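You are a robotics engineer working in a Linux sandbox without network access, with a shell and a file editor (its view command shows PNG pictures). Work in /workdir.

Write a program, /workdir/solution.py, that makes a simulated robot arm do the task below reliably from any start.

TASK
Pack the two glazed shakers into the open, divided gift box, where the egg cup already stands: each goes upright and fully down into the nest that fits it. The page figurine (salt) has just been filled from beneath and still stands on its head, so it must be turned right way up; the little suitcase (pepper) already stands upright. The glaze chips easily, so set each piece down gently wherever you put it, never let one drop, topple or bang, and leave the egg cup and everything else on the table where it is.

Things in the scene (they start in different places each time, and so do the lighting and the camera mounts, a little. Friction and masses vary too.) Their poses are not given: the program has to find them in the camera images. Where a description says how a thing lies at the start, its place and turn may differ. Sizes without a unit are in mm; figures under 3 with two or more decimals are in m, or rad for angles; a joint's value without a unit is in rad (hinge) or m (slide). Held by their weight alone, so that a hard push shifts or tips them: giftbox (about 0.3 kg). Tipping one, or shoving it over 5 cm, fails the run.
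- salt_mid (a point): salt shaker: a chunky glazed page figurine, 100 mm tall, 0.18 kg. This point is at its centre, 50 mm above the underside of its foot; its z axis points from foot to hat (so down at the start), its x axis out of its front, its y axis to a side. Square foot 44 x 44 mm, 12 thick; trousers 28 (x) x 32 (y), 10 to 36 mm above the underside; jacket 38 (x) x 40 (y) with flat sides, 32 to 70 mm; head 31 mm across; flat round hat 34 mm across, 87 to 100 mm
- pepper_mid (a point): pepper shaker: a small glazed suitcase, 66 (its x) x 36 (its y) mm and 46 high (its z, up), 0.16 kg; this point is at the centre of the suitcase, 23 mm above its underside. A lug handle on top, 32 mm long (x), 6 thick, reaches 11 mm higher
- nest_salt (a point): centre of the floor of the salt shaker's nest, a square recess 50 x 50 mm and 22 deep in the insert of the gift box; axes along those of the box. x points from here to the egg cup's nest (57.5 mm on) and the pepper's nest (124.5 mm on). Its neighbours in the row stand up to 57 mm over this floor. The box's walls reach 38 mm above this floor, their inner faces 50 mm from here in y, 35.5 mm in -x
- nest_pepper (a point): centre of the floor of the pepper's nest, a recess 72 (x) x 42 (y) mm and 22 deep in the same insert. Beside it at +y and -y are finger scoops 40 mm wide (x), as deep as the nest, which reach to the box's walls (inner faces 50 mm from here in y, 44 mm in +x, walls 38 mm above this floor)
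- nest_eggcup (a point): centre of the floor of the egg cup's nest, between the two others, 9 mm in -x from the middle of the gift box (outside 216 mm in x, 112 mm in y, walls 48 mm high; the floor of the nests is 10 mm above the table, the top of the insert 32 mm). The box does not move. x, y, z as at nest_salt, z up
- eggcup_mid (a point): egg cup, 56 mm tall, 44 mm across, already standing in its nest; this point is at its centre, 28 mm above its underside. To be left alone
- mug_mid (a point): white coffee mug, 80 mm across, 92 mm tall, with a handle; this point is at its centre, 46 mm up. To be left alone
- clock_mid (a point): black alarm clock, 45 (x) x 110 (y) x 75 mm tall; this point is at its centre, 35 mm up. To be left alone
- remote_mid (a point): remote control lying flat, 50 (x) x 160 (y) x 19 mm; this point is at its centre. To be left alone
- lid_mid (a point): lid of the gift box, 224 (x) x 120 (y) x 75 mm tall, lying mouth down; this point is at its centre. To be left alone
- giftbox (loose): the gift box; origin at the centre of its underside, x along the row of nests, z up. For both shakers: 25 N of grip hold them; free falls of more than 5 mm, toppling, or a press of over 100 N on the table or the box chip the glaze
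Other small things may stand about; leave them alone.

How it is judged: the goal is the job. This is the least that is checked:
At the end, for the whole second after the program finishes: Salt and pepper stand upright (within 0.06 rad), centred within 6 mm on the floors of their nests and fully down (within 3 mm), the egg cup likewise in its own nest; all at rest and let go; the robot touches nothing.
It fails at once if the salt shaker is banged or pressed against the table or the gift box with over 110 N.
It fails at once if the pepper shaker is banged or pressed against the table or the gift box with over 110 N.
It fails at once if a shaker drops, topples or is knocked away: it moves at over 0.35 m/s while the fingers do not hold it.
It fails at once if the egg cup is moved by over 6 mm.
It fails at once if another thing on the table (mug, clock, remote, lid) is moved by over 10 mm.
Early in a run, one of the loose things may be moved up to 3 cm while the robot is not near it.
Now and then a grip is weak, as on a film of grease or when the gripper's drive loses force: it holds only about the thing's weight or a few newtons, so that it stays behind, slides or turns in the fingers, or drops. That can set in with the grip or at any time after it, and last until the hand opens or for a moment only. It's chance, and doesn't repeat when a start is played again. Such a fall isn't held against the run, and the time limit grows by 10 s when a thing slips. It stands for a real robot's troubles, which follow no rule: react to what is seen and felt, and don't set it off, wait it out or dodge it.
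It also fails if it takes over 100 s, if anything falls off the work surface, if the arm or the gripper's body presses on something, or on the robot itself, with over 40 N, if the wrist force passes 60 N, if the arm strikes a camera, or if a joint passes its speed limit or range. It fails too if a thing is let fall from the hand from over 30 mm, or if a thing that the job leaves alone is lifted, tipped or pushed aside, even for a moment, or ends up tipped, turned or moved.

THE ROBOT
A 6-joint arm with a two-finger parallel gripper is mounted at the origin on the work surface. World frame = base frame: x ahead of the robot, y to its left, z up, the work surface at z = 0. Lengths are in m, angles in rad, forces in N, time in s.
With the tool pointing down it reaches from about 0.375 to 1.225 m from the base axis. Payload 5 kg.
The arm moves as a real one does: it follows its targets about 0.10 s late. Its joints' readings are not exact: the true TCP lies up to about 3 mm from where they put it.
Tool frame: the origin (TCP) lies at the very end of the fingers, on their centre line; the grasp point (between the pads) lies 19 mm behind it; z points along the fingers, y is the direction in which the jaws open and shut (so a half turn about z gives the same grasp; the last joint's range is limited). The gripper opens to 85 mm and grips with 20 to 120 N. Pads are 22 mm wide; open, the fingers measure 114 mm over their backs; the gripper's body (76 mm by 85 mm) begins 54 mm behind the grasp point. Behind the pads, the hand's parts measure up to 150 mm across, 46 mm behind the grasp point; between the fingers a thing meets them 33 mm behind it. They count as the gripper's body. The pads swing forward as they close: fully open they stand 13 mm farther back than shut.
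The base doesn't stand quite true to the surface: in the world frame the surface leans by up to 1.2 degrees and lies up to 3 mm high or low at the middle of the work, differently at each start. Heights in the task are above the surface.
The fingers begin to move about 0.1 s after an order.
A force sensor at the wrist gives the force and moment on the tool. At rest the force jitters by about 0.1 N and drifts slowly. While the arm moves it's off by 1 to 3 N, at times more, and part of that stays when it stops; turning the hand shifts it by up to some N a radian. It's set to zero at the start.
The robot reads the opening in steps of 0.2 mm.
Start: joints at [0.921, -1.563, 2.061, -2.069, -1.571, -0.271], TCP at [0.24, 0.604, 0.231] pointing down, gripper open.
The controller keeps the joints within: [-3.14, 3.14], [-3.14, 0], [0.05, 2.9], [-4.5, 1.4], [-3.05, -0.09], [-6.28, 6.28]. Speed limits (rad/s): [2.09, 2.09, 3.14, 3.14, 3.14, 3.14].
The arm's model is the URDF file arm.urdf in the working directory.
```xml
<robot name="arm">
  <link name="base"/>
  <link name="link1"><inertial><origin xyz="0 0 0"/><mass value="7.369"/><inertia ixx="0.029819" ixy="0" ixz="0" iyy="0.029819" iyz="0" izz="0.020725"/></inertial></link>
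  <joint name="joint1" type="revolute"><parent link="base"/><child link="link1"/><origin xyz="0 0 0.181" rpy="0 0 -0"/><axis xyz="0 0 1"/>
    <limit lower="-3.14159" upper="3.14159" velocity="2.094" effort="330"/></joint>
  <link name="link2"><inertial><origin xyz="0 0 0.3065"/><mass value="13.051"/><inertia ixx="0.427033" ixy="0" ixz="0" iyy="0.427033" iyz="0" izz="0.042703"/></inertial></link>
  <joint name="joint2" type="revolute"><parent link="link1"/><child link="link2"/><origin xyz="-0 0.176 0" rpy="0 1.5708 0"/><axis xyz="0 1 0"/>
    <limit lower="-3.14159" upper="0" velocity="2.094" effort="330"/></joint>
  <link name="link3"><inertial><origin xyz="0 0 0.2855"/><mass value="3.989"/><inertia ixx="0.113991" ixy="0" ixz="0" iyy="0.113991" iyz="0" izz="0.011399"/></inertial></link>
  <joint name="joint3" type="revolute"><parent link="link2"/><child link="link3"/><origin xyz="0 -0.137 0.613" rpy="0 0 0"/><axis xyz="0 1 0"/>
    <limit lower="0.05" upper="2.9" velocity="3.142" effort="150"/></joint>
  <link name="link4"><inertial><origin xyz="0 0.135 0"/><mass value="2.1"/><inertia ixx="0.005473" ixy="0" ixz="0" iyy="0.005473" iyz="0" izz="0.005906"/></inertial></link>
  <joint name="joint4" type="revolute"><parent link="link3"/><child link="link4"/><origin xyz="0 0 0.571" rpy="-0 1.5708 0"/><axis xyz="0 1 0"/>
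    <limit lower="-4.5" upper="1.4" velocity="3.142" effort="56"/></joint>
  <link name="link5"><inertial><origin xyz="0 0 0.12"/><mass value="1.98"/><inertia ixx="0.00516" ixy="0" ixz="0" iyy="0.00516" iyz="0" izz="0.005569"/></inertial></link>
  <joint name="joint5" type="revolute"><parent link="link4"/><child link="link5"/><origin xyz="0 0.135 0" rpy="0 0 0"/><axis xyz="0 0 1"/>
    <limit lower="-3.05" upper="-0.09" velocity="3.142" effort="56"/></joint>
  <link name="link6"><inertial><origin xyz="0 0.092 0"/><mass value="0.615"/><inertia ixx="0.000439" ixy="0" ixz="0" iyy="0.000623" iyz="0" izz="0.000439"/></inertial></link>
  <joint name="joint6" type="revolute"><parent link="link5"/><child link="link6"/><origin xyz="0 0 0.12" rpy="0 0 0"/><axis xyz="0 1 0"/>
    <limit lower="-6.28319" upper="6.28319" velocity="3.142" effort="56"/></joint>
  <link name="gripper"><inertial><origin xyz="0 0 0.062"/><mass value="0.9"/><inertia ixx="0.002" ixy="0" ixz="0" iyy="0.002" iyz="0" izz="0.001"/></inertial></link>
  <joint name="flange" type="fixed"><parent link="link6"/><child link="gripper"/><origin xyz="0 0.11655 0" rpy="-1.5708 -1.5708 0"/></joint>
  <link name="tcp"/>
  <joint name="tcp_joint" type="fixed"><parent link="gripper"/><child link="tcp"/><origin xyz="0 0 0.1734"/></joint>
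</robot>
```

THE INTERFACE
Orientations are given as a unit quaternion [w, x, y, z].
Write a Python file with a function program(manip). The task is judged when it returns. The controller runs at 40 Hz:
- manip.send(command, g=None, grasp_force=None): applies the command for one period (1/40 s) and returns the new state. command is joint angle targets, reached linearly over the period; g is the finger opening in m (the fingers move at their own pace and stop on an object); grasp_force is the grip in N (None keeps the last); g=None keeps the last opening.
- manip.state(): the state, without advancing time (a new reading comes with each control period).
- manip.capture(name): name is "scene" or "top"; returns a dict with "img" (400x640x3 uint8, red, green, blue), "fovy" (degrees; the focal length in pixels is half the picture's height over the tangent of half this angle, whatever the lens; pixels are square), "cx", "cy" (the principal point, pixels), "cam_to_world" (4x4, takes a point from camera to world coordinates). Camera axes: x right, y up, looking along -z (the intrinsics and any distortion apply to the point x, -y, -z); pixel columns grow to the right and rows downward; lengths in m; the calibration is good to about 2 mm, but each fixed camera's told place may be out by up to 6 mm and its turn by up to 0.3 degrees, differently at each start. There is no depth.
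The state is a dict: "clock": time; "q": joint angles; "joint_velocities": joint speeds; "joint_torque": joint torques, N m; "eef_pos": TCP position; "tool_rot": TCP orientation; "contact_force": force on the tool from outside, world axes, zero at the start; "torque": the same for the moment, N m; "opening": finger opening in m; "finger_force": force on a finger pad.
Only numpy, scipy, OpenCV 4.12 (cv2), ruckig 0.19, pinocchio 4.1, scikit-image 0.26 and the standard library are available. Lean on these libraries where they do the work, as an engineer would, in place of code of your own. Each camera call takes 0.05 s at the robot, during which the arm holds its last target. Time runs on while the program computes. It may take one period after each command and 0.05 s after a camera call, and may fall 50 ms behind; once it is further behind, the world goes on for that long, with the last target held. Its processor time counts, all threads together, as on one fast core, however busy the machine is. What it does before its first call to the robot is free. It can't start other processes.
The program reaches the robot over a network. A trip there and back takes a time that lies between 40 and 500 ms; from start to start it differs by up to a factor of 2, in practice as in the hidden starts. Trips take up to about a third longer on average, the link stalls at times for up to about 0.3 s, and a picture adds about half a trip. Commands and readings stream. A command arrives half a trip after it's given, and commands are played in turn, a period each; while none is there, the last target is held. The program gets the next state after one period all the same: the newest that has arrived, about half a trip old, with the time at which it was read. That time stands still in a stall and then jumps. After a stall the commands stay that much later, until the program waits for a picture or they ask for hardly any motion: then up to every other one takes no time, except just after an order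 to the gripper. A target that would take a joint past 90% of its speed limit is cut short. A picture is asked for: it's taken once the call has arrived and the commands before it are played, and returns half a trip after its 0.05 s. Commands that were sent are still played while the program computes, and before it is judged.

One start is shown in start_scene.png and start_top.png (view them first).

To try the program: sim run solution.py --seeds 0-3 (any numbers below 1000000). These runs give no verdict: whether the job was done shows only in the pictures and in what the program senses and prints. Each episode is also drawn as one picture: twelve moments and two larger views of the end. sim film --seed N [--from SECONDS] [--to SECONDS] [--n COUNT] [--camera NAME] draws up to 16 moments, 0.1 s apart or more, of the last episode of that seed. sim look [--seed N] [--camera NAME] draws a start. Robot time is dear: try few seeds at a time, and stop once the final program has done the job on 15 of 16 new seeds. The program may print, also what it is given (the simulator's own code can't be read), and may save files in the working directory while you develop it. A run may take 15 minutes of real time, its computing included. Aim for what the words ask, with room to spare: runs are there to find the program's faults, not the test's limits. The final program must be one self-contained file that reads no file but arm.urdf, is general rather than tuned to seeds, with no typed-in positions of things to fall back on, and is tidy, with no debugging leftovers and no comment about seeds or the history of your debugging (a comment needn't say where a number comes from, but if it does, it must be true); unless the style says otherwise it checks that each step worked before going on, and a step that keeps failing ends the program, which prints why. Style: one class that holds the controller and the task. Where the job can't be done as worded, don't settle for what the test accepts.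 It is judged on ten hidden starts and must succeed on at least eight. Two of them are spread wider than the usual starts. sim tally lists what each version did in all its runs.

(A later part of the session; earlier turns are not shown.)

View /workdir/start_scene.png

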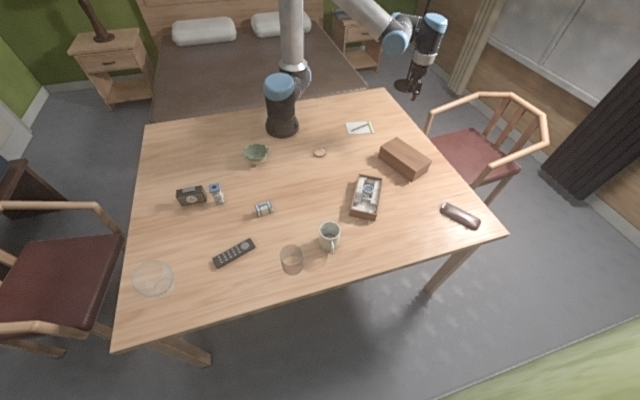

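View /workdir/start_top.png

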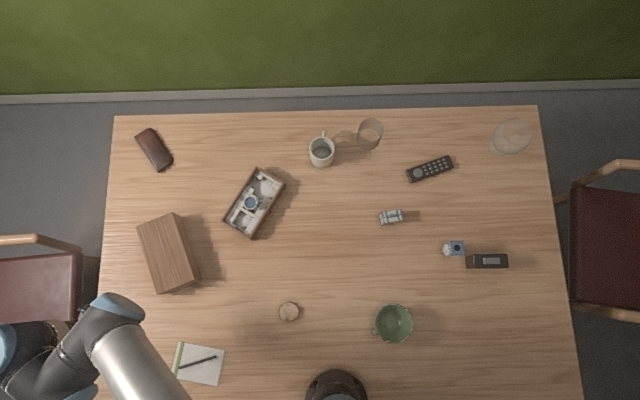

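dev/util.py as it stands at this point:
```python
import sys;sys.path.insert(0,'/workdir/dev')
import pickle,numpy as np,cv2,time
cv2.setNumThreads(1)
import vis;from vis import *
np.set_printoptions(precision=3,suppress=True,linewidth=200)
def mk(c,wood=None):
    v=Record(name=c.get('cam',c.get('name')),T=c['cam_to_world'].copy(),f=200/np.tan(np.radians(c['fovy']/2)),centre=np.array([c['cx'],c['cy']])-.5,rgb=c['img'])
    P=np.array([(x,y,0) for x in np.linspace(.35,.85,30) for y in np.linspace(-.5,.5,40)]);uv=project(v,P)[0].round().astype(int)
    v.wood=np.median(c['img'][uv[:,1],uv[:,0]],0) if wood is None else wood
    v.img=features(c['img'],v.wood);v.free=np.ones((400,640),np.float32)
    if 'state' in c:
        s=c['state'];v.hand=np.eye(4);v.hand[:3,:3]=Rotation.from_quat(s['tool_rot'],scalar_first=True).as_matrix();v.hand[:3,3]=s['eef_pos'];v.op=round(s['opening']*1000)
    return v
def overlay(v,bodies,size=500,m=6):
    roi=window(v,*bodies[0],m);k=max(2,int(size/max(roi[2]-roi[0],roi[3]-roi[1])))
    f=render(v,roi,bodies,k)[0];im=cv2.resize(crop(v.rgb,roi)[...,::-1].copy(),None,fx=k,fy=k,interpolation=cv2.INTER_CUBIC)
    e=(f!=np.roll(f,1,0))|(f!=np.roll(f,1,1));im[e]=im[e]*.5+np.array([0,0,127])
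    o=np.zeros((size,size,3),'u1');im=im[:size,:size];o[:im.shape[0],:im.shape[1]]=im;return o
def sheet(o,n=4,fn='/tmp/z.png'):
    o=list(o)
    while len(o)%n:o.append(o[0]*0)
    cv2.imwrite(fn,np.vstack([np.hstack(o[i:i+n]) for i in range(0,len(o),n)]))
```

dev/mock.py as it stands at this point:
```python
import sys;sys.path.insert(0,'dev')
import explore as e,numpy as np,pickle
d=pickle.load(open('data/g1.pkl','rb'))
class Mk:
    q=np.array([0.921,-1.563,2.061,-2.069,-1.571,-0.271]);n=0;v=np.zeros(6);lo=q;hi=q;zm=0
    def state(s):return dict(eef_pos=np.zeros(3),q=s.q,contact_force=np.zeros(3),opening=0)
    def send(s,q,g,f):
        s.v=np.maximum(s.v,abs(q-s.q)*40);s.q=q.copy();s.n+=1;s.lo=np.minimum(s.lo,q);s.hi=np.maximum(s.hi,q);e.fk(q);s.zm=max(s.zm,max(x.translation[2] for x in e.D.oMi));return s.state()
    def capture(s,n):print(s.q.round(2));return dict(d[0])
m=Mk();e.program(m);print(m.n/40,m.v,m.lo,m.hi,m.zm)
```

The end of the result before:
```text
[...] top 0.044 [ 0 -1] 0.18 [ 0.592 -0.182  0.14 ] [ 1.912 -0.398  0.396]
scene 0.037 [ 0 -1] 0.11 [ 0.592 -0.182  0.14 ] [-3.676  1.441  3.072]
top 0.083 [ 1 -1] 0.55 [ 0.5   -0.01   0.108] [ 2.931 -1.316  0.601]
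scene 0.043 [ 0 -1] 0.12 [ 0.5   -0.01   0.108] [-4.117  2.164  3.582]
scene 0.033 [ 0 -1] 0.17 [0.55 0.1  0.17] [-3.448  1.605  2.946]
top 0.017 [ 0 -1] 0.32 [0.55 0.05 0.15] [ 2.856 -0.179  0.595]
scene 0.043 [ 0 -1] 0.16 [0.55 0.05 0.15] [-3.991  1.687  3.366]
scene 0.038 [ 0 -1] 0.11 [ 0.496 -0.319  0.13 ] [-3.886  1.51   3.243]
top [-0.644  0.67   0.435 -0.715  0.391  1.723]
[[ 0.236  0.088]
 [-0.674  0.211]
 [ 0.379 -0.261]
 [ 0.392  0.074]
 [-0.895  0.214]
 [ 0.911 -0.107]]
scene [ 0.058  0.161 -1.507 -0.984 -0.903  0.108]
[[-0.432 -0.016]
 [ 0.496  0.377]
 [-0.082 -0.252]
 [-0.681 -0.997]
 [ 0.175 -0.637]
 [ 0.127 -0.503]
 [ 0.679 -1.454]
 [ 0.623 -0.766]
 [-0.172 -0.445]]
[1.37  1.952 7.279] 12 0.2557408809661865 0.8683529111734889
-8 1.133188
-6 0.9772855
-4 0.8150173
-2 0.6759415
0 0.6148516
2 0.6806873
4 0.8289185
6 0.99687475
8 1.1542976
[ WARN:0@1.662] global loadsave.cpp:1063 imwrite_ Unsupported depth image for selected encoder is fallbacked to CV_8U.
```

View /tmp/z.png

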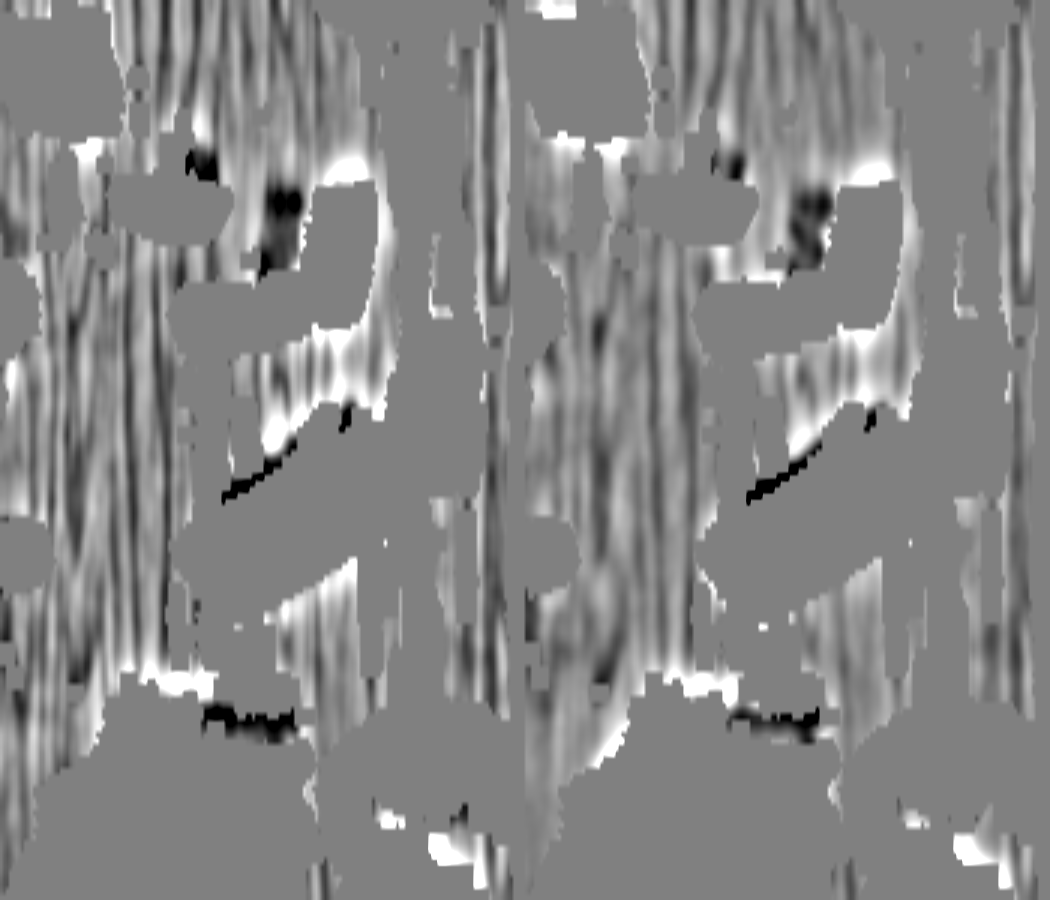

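```bash
cd /workdir; cat >> dev/vis.py <<'E'


def table_colour(view, rgb):
    """The bare table's colour at every pixel: a robust quadratic fit over the work area."""
    uv = project(view, FLOOR[::3, ::3].reshape(-1, 3))[0]
    uv = uv[((uv > 0) & (uv < np.subtract(rgb.shape[1::-1], 1))).all(1)].round().astype(int)
    grid = np.dstack(np.meshgrid(np.arange(rgb.shape[1]), np.arange(rgb.shape[0])))
    u, v = ((np.clip(grid, uv.min(0), uv.max(0)) - uv.mean(0)) / uv.std(0)).transpose(2, 0, 1)
    basis = np.dstack([np.ones_like(u), u, v, u * u, u * v, v * v])
    A, samples = basis[uv[:, 1], uv[:, 0]], rgb[uv[:, 1], uv[:, 0]].astype(float)
    error = samples - np.median(samples, 0)
    for scale in (25, 15, 8, 6, 6):
        weight = 1 / (1 + ((error ** 2).mean(1) + 9 * error.var(1)) / scale ** 2)[:, None]
        coefficients = np.linalg.lstsq(A * weight, samples * weight, rcond=None)[0]
        error = samples - A @ coefficients
    return np.maximum(basis @ coefficients, 20).astype(np.float32)

CELL=.008
FLOOR=np.dstack(np.meshgrid(np.arange(.2,.96,CELL),np.arange(-.66,.66,CELL),[0.],indexing='ij')).reshape(95,165,3)
E
sed -i "s/v.wood=np.median.*/v.wood=table_colour(v,c['img']) if wood is None else wood/" dev/util.py
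cat > dev/t4.py <<'E'
from util import *
import os
g=pickle.load(open('data/g1.pkl','rb'));g0=pickle.load(open('data/g0.pkl','rb'))
L=[g[0],g[1],g0[1]]
for f,c in (('start_scene',g[1]),('start_top',g[0]),('pics/look_7',g[0]),('pics/look_11',g[0])):
    L.append(dict(c,img=cv2.imread(f+'.png')[...,::-1].copy()))
o=[]
for c in L:
    v=mk(c);n=c['img']/v.wood;Y=v.img[...,0]
    red=(n[...,0]-n[...,1])
    o.append(np.hstack([np.clip(n[...,::-1]*160,0,255),np.repeat(np.clip(128+v.img[...,1:]*1000,0,255),3,2),np.repeat(np.clip(128+red[...,None]*1500,0,255),3,2)])[70:360].astype('u1'))
sheet(o,1)
E
python3 dev/t4.py
```

View /tmp/z.png

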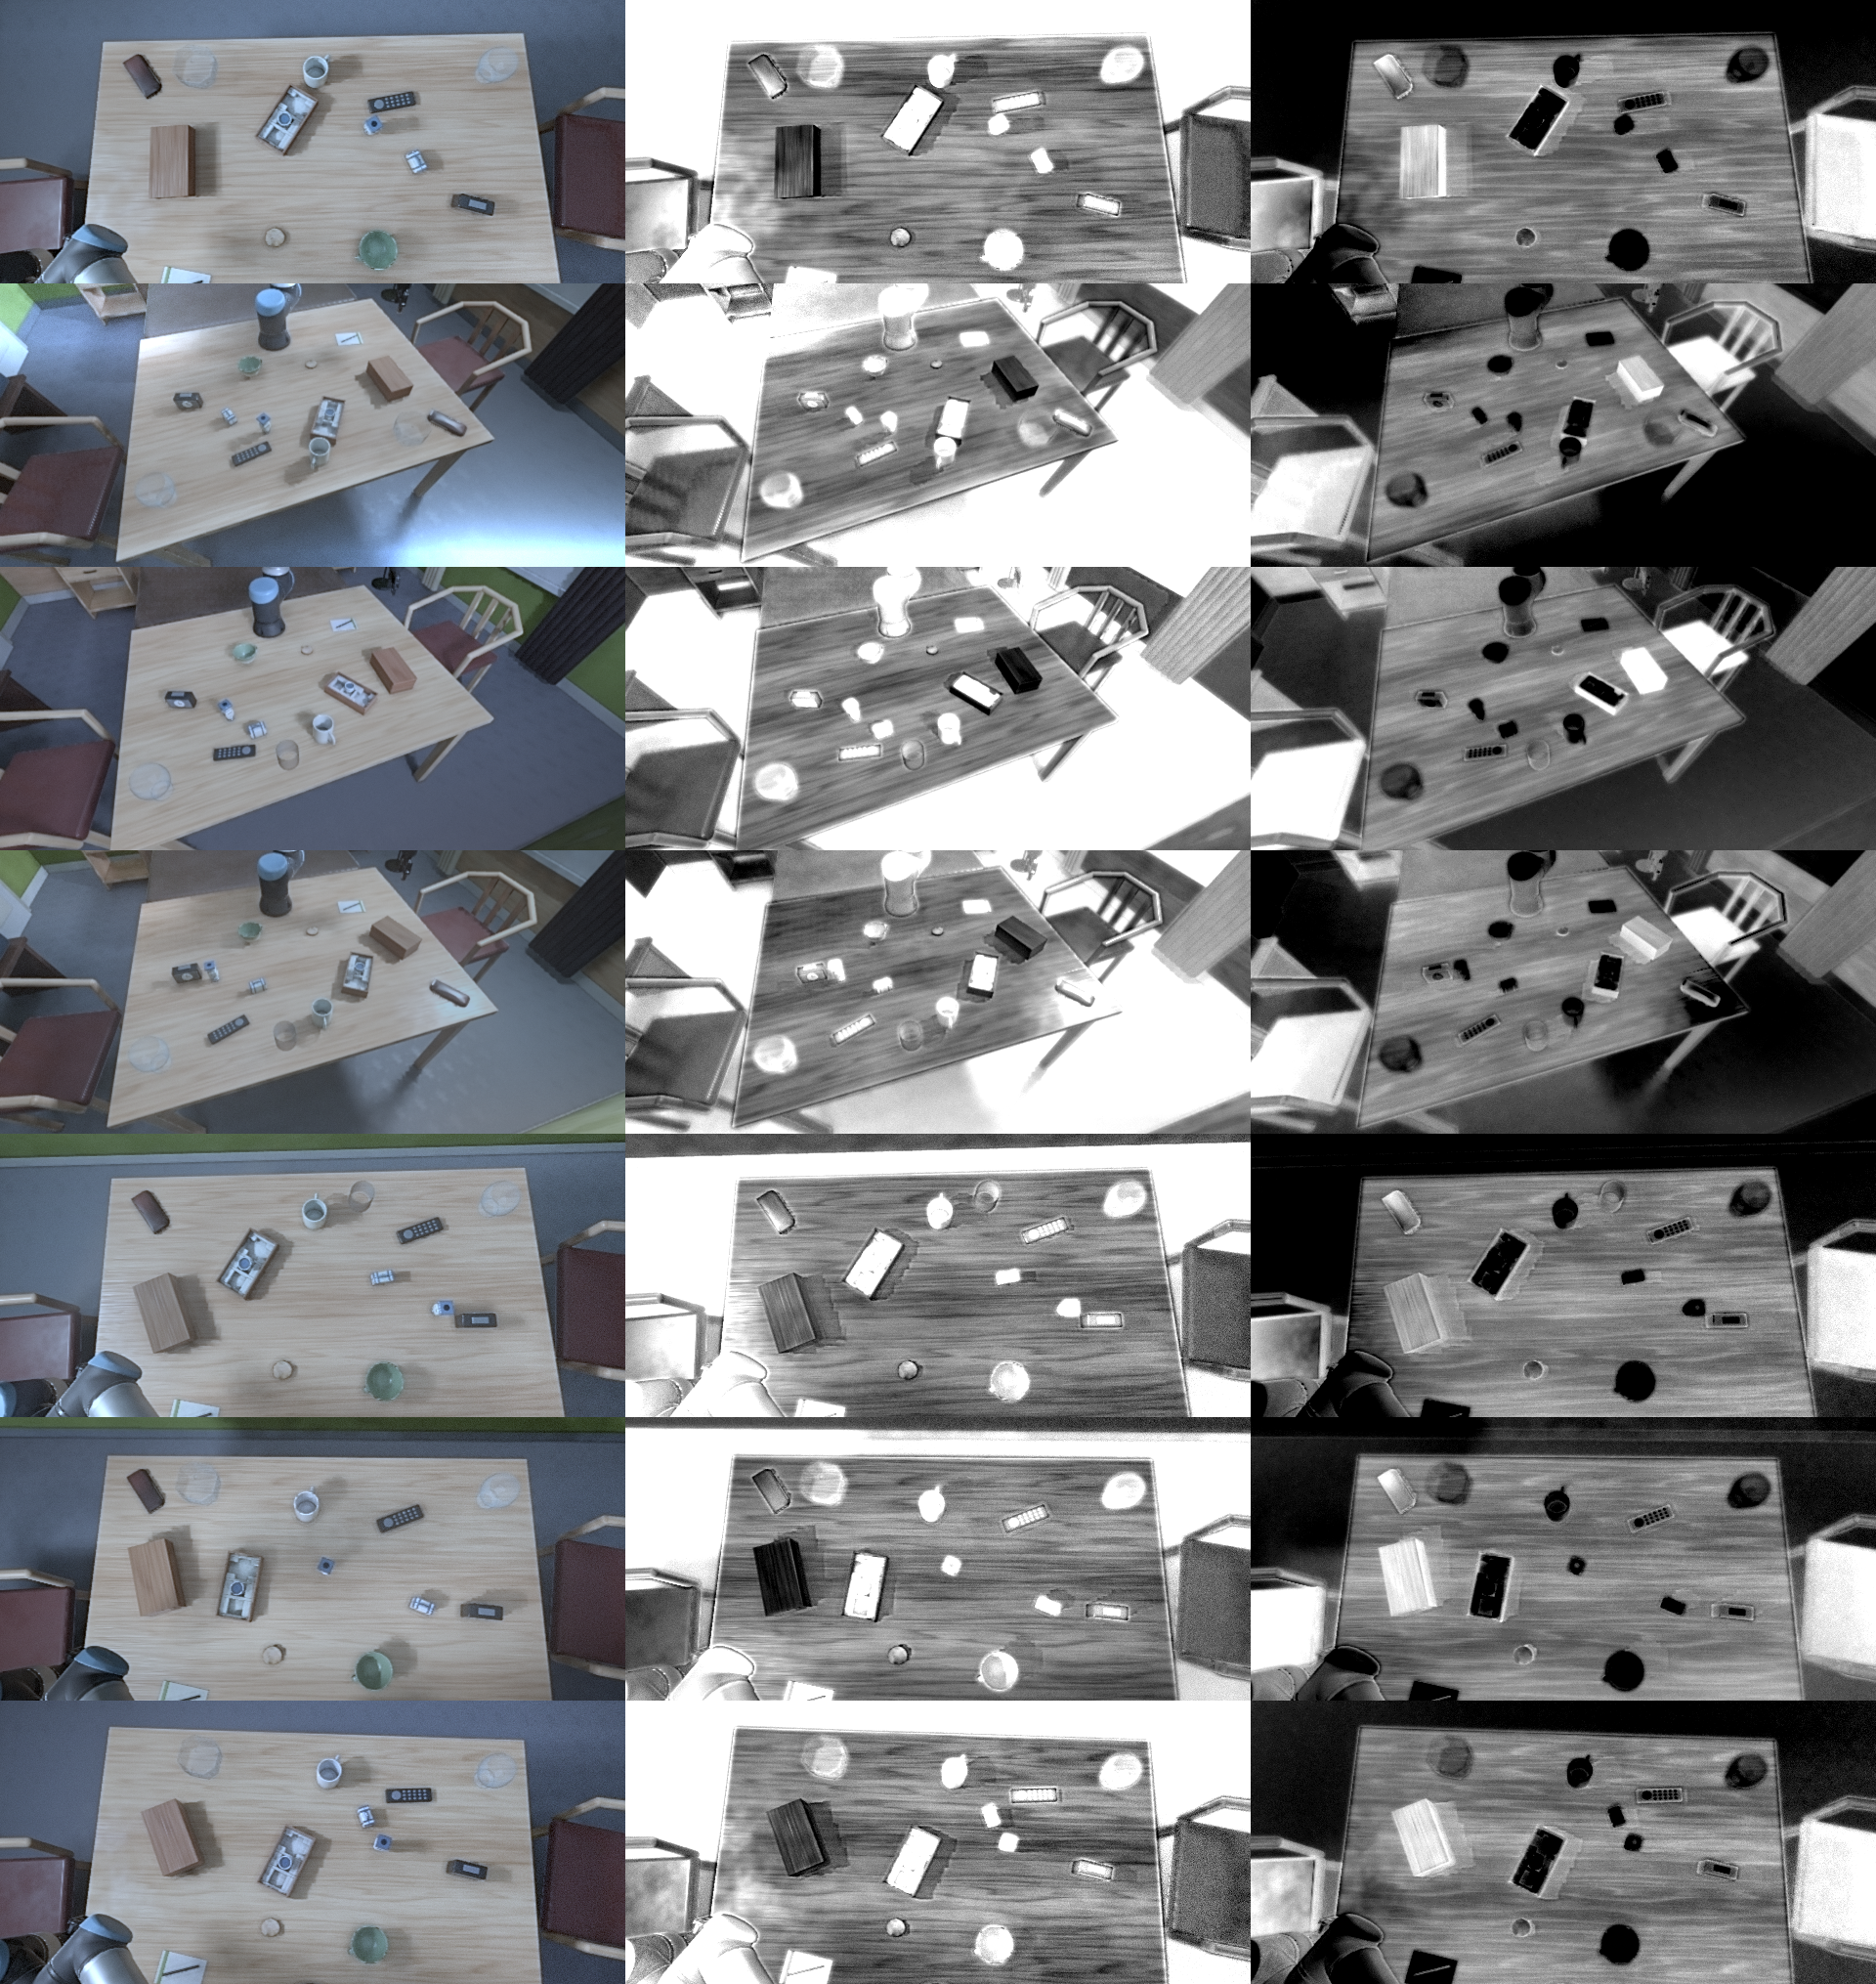

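```bash
cd /workdir; cat > dev/t5.py <<'E'
from util import *
from skimage.feature import peak_local_max
_,p2=pickle.load(open('data/explore2.pkl','rb'));cal,_=pickle.load(open('data/cal0.pkl','rb'))
tab=nudged(np.eye(4),np.array([.6,0,.00137,.0073,-.002,0]))@pose((-.6,0,0))
V=[mk(c) for c in p2[:2]]
for v in V:v.T=np.linalg.inv(tab)@cal[v.name]
SH=dict(salt=salt_shape(),pepper=pepper_shape(),box=box_shape())
FREE=np.diag([.01,.01,.003,0,0,.2])[[0,1,2,5]]
def search(V,name,z,pitch,span,sig):
    v=V[0];t=time.time();pk=peak_local_max(blur(v.img[...,1],sig)-blur(v.img[...,1],sig*2.5),int(sig*1.5),threshold_abs=.03)[:,::-1]
    P=[at_height(v,p,z) for p in pk];P=[p for p in P if .3<p[0]<.9 and abs(p[1])<.6][:10];R=[]
    for p in P:
        c=[]
        for yaw in np.arange(0,span,PI/12):
            T=pose(p,yaw,pitch);sh,m,_=match(v,SH[name],T,7);c.append((m,shifted(v,T,sh)))
        R.append(min(c,key=lambda c:c[0]))
    R.sort(key=lambda c:c[0]);print(name,np.round([r[0] for r in R],2),time.time()-t);return R[0][1]
o=[]
for name,a in dict(salt=(.05,PI,PI/2,4),pepper=(.023,0,PI,4),box=(0,0,2*PI,10)).items():
    T=search(V,name,*a);t=time.time();T=refine(V,SH[name],T,FREE,rounds=15);print(time.time()-t,T[:3,3]*1000,np.degrees(np.arctan2(T[1,0],T[0,0])))
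    for v in V:
        T1=refine([v],SH[name],T,FREE[[0,1,3]]);print('  ',v.name,(T1-T)[:3,3]*1000,np.degrees(np.arctan2(T1[1,0],T1[0,0])),match(v,SH[name],T,0))
        vis.DEBUG=D=[];normal_equations(v,SH[name],T,[]);vis.DEBUG=None
        big=D[0][4]>(25 if name=='box' else 8);print(np.c_[D[0][5],D[0][3],D[1][3],D[0][4]][big].round(2).tolist())
        o.append(overlay(v,[(SH[name],T)],600));im=np.vstack([np.hstack([D[0][0],D[0][1]])*180,60+np.hstack([D[1][0],D[1][1]])*400]).clip(0,255).astype('u1');o.append(cv2.cvtColor(cv2.resize(im,(600,600),interpolation=0),8))
sheet(o,4)
E
python3 dev/t5.py
```

View /tmp/z.png

```text
salt [0.07 0.28 0.3  0.31 0.31 0.33 0.33 0.35 0.52 0.6 ] 0.19579577445983887
0.0307772159576416 [ 607.913 -180.185   50.635] -149.24030681469142
   top [ 0.19  -0.162  0.   ] -150.04513773274175 (array([0, 0]), 0.06002837419509888, np.float32(270.75))
[[0.78, 0.5, 0.79, 0.51, 178.44], [0.62, 0.4, 1.13, 0.39, 13.22], [0.25, 0.04, 0.23, 0.14, 25.0], [0.98, 0.22, 1.34, 0.66, 10.78], [0.84, 0.19, 1.05, 0.2, 26.11]]
   scene [0.071 0.235 0.   ] -144.92368799552557 (array([0, 0]), 0.12201368808746338, np.float32(238.75))
[[0.62, 0.4, 0.72, 0.27, 17.11], [0.62, 0.4, 0.65, 0.17, 10.44], [0.78, 0.5, 0.83, 0.4, 85.22], [0.25, 0.04, 0.38, 0.18, 12.22], [0.84, 0.19, 0.96, 0.16, 33.67], [0.98, 0.22, 1.13, 0.33, 10.44], [0.84, 0.19, 0.8, 0.05, 21.0], [0.98, 0.22, 0.74, 0.11, 9.11]]
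pepper [0.24 0.26 0.28 0.34 0.35 0.38 0.45 0.46 0.59 0.64] 0.4409921169281006
0.06312084197998047 [ 495.567 -322.018   23.728] 23.969325346829912
   top [ 0.026 -0.105  0.   ] 23.980460886762575 (array([0, 0]), 0.23318839073181152, np.float32(323.75))
[[1.05, 0.24, 1.25, 0.47, 120.33], [0.84, 0.19, 1.23, 0.3, 62.56], [0.78, 0.5, 0.64, 0.23, 20.22], [0.62, 0.4, 1.01, 0.62, 10.78], [0.78, 0.5, 0.7, 0.4, 21.11], [0.78, 0.5, 0.87, 0.46, 22.33], [0.78, 0.5, 0.7, 0.38, 21.0], [0.78, 0.5, 0.82, 0.42, 21.67]]
   scene [0.122 0.517 0.   ] 22.85795894136488 (array([0, 0]), 0.10116404294967651, np.float32(182.5))
[[0.84, 0.19, 0.78, -0.03, 18.11], [1.05, 0.24, 1.17, 0.38, 50.56], [0.84, 0.19, 0.97, 0.21, 35.56], [0.78, 0.5, 0.94, 0.36, 8.33], [0.78, 0.5, 0.9, 0.33, 9.22], [0.78, 0.5, 0.83, 0.4, 9.33], [0.62, 0.4, 0.49, -0.03, 8.22], [0.78, 0.5, 1.0, 0.4, 9.89], [0.62, 0.4, 0.59, 0.21, 9.0]]
box [0.26 0.63 0.75 0.76 0.99] 0.8311607837677002
0.3774073123931885 [647.474  93.094  -4.309] -33.31964189733881
   top [-0.01   0.045  0.   ] -33.29039635055723 (array([0, 0]), 0.21881628036499023, np.float32(2446.25))
[[1.1, 0.3, 0.96, 0.33, 673.78], [1.1, 0.3, 0.92, 0.37, 64.0], [0.78, 0.5, 0.74, 0.53, 82.78], [1.1, 0.3, 0.76, 0.21, 87.11], [1.1, 0.3, 1.12, 0.37, 68.56], [1.1, 0.3, 0.77, 0.21, 49.89], [1.1, 0.3, 0.88, 0.18, 68.89], [0.48, -0.03, 0.31, -0.15, 130.0], [0.6, -0.04, 0.66, -0.12, 124.44], [0.48, -0.03, 0.86, 0.01, 31.0], [0.6, -0.04, 0.62, -0.02, 59.22], [1.1, 0.3, 1.19, 0.39, 108.33], [1.1, 0.3, 1.02, 0.32, 106.0], [1.1, 0.3, 0.8, 0.21, 39.0], [1.1, 0.3, 1.17, 0.4, 38.22], [0.48, -0.03, 0.34, -0.2, 81.33], [0.6, -0.04, 0.55, -0.04, 121.56], [0.48, -0.03, 0.79, -0.03, 34.33], [0.6, -0.04, 0.71, -0.09, 54.33], [1.1, 0.3, 1.08, 0.4, 117.56], [1.1, 0.3, 0.99, 0.35, 108.56], [1.1, 0.3, 1.07, 0.41, 41.56], [1.1, 0.3, 1.07, 0.4, 40.67]]
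   scene [ 0.02  -0.088  0.   ] -33.45991876421605 (array([0, 0]), 0.232746422290802, np.float32(1254.75))
[[1.1, 0.3, 0.95, 0.29, 252.0], [1.1, 0.3, 0.87, 0.31, 28.89], [0.78, 0.5, 0.77, 0.39, 37.44], [1.1, 0.3, 0.95, 0.36, 39.11], [0.88, 0.24, 0.69, 0.11, 32.89], [1.1, 0.3, 0.93, 0.29, 26.33], [0.88, 0.24, 0.6, 0.07, 28.0], [0.6, -0.04, 0.81, -0.01, 56.22], [0.48, -0.03, 0.75, -0.11, 26.56], [0.48, -0.03, 0.58, -0.03, 50.11], [1.1, 0.3, 1.17, 0.33, 48.11], [1.1, 0.3, 1.03, 0.28, 52.44], [0.6, -0.04, 0.7, -0.17, 59.0], [0.6, -0.04, 0.31, -0.43, 31.33], [0.48, -0.03, 0.79, 0.18, 147.89], [1.1, 0.3, 1.05, 0.29, 48.0], [1.1, 0.3, 1.09, 0.31, 52.11]]
```

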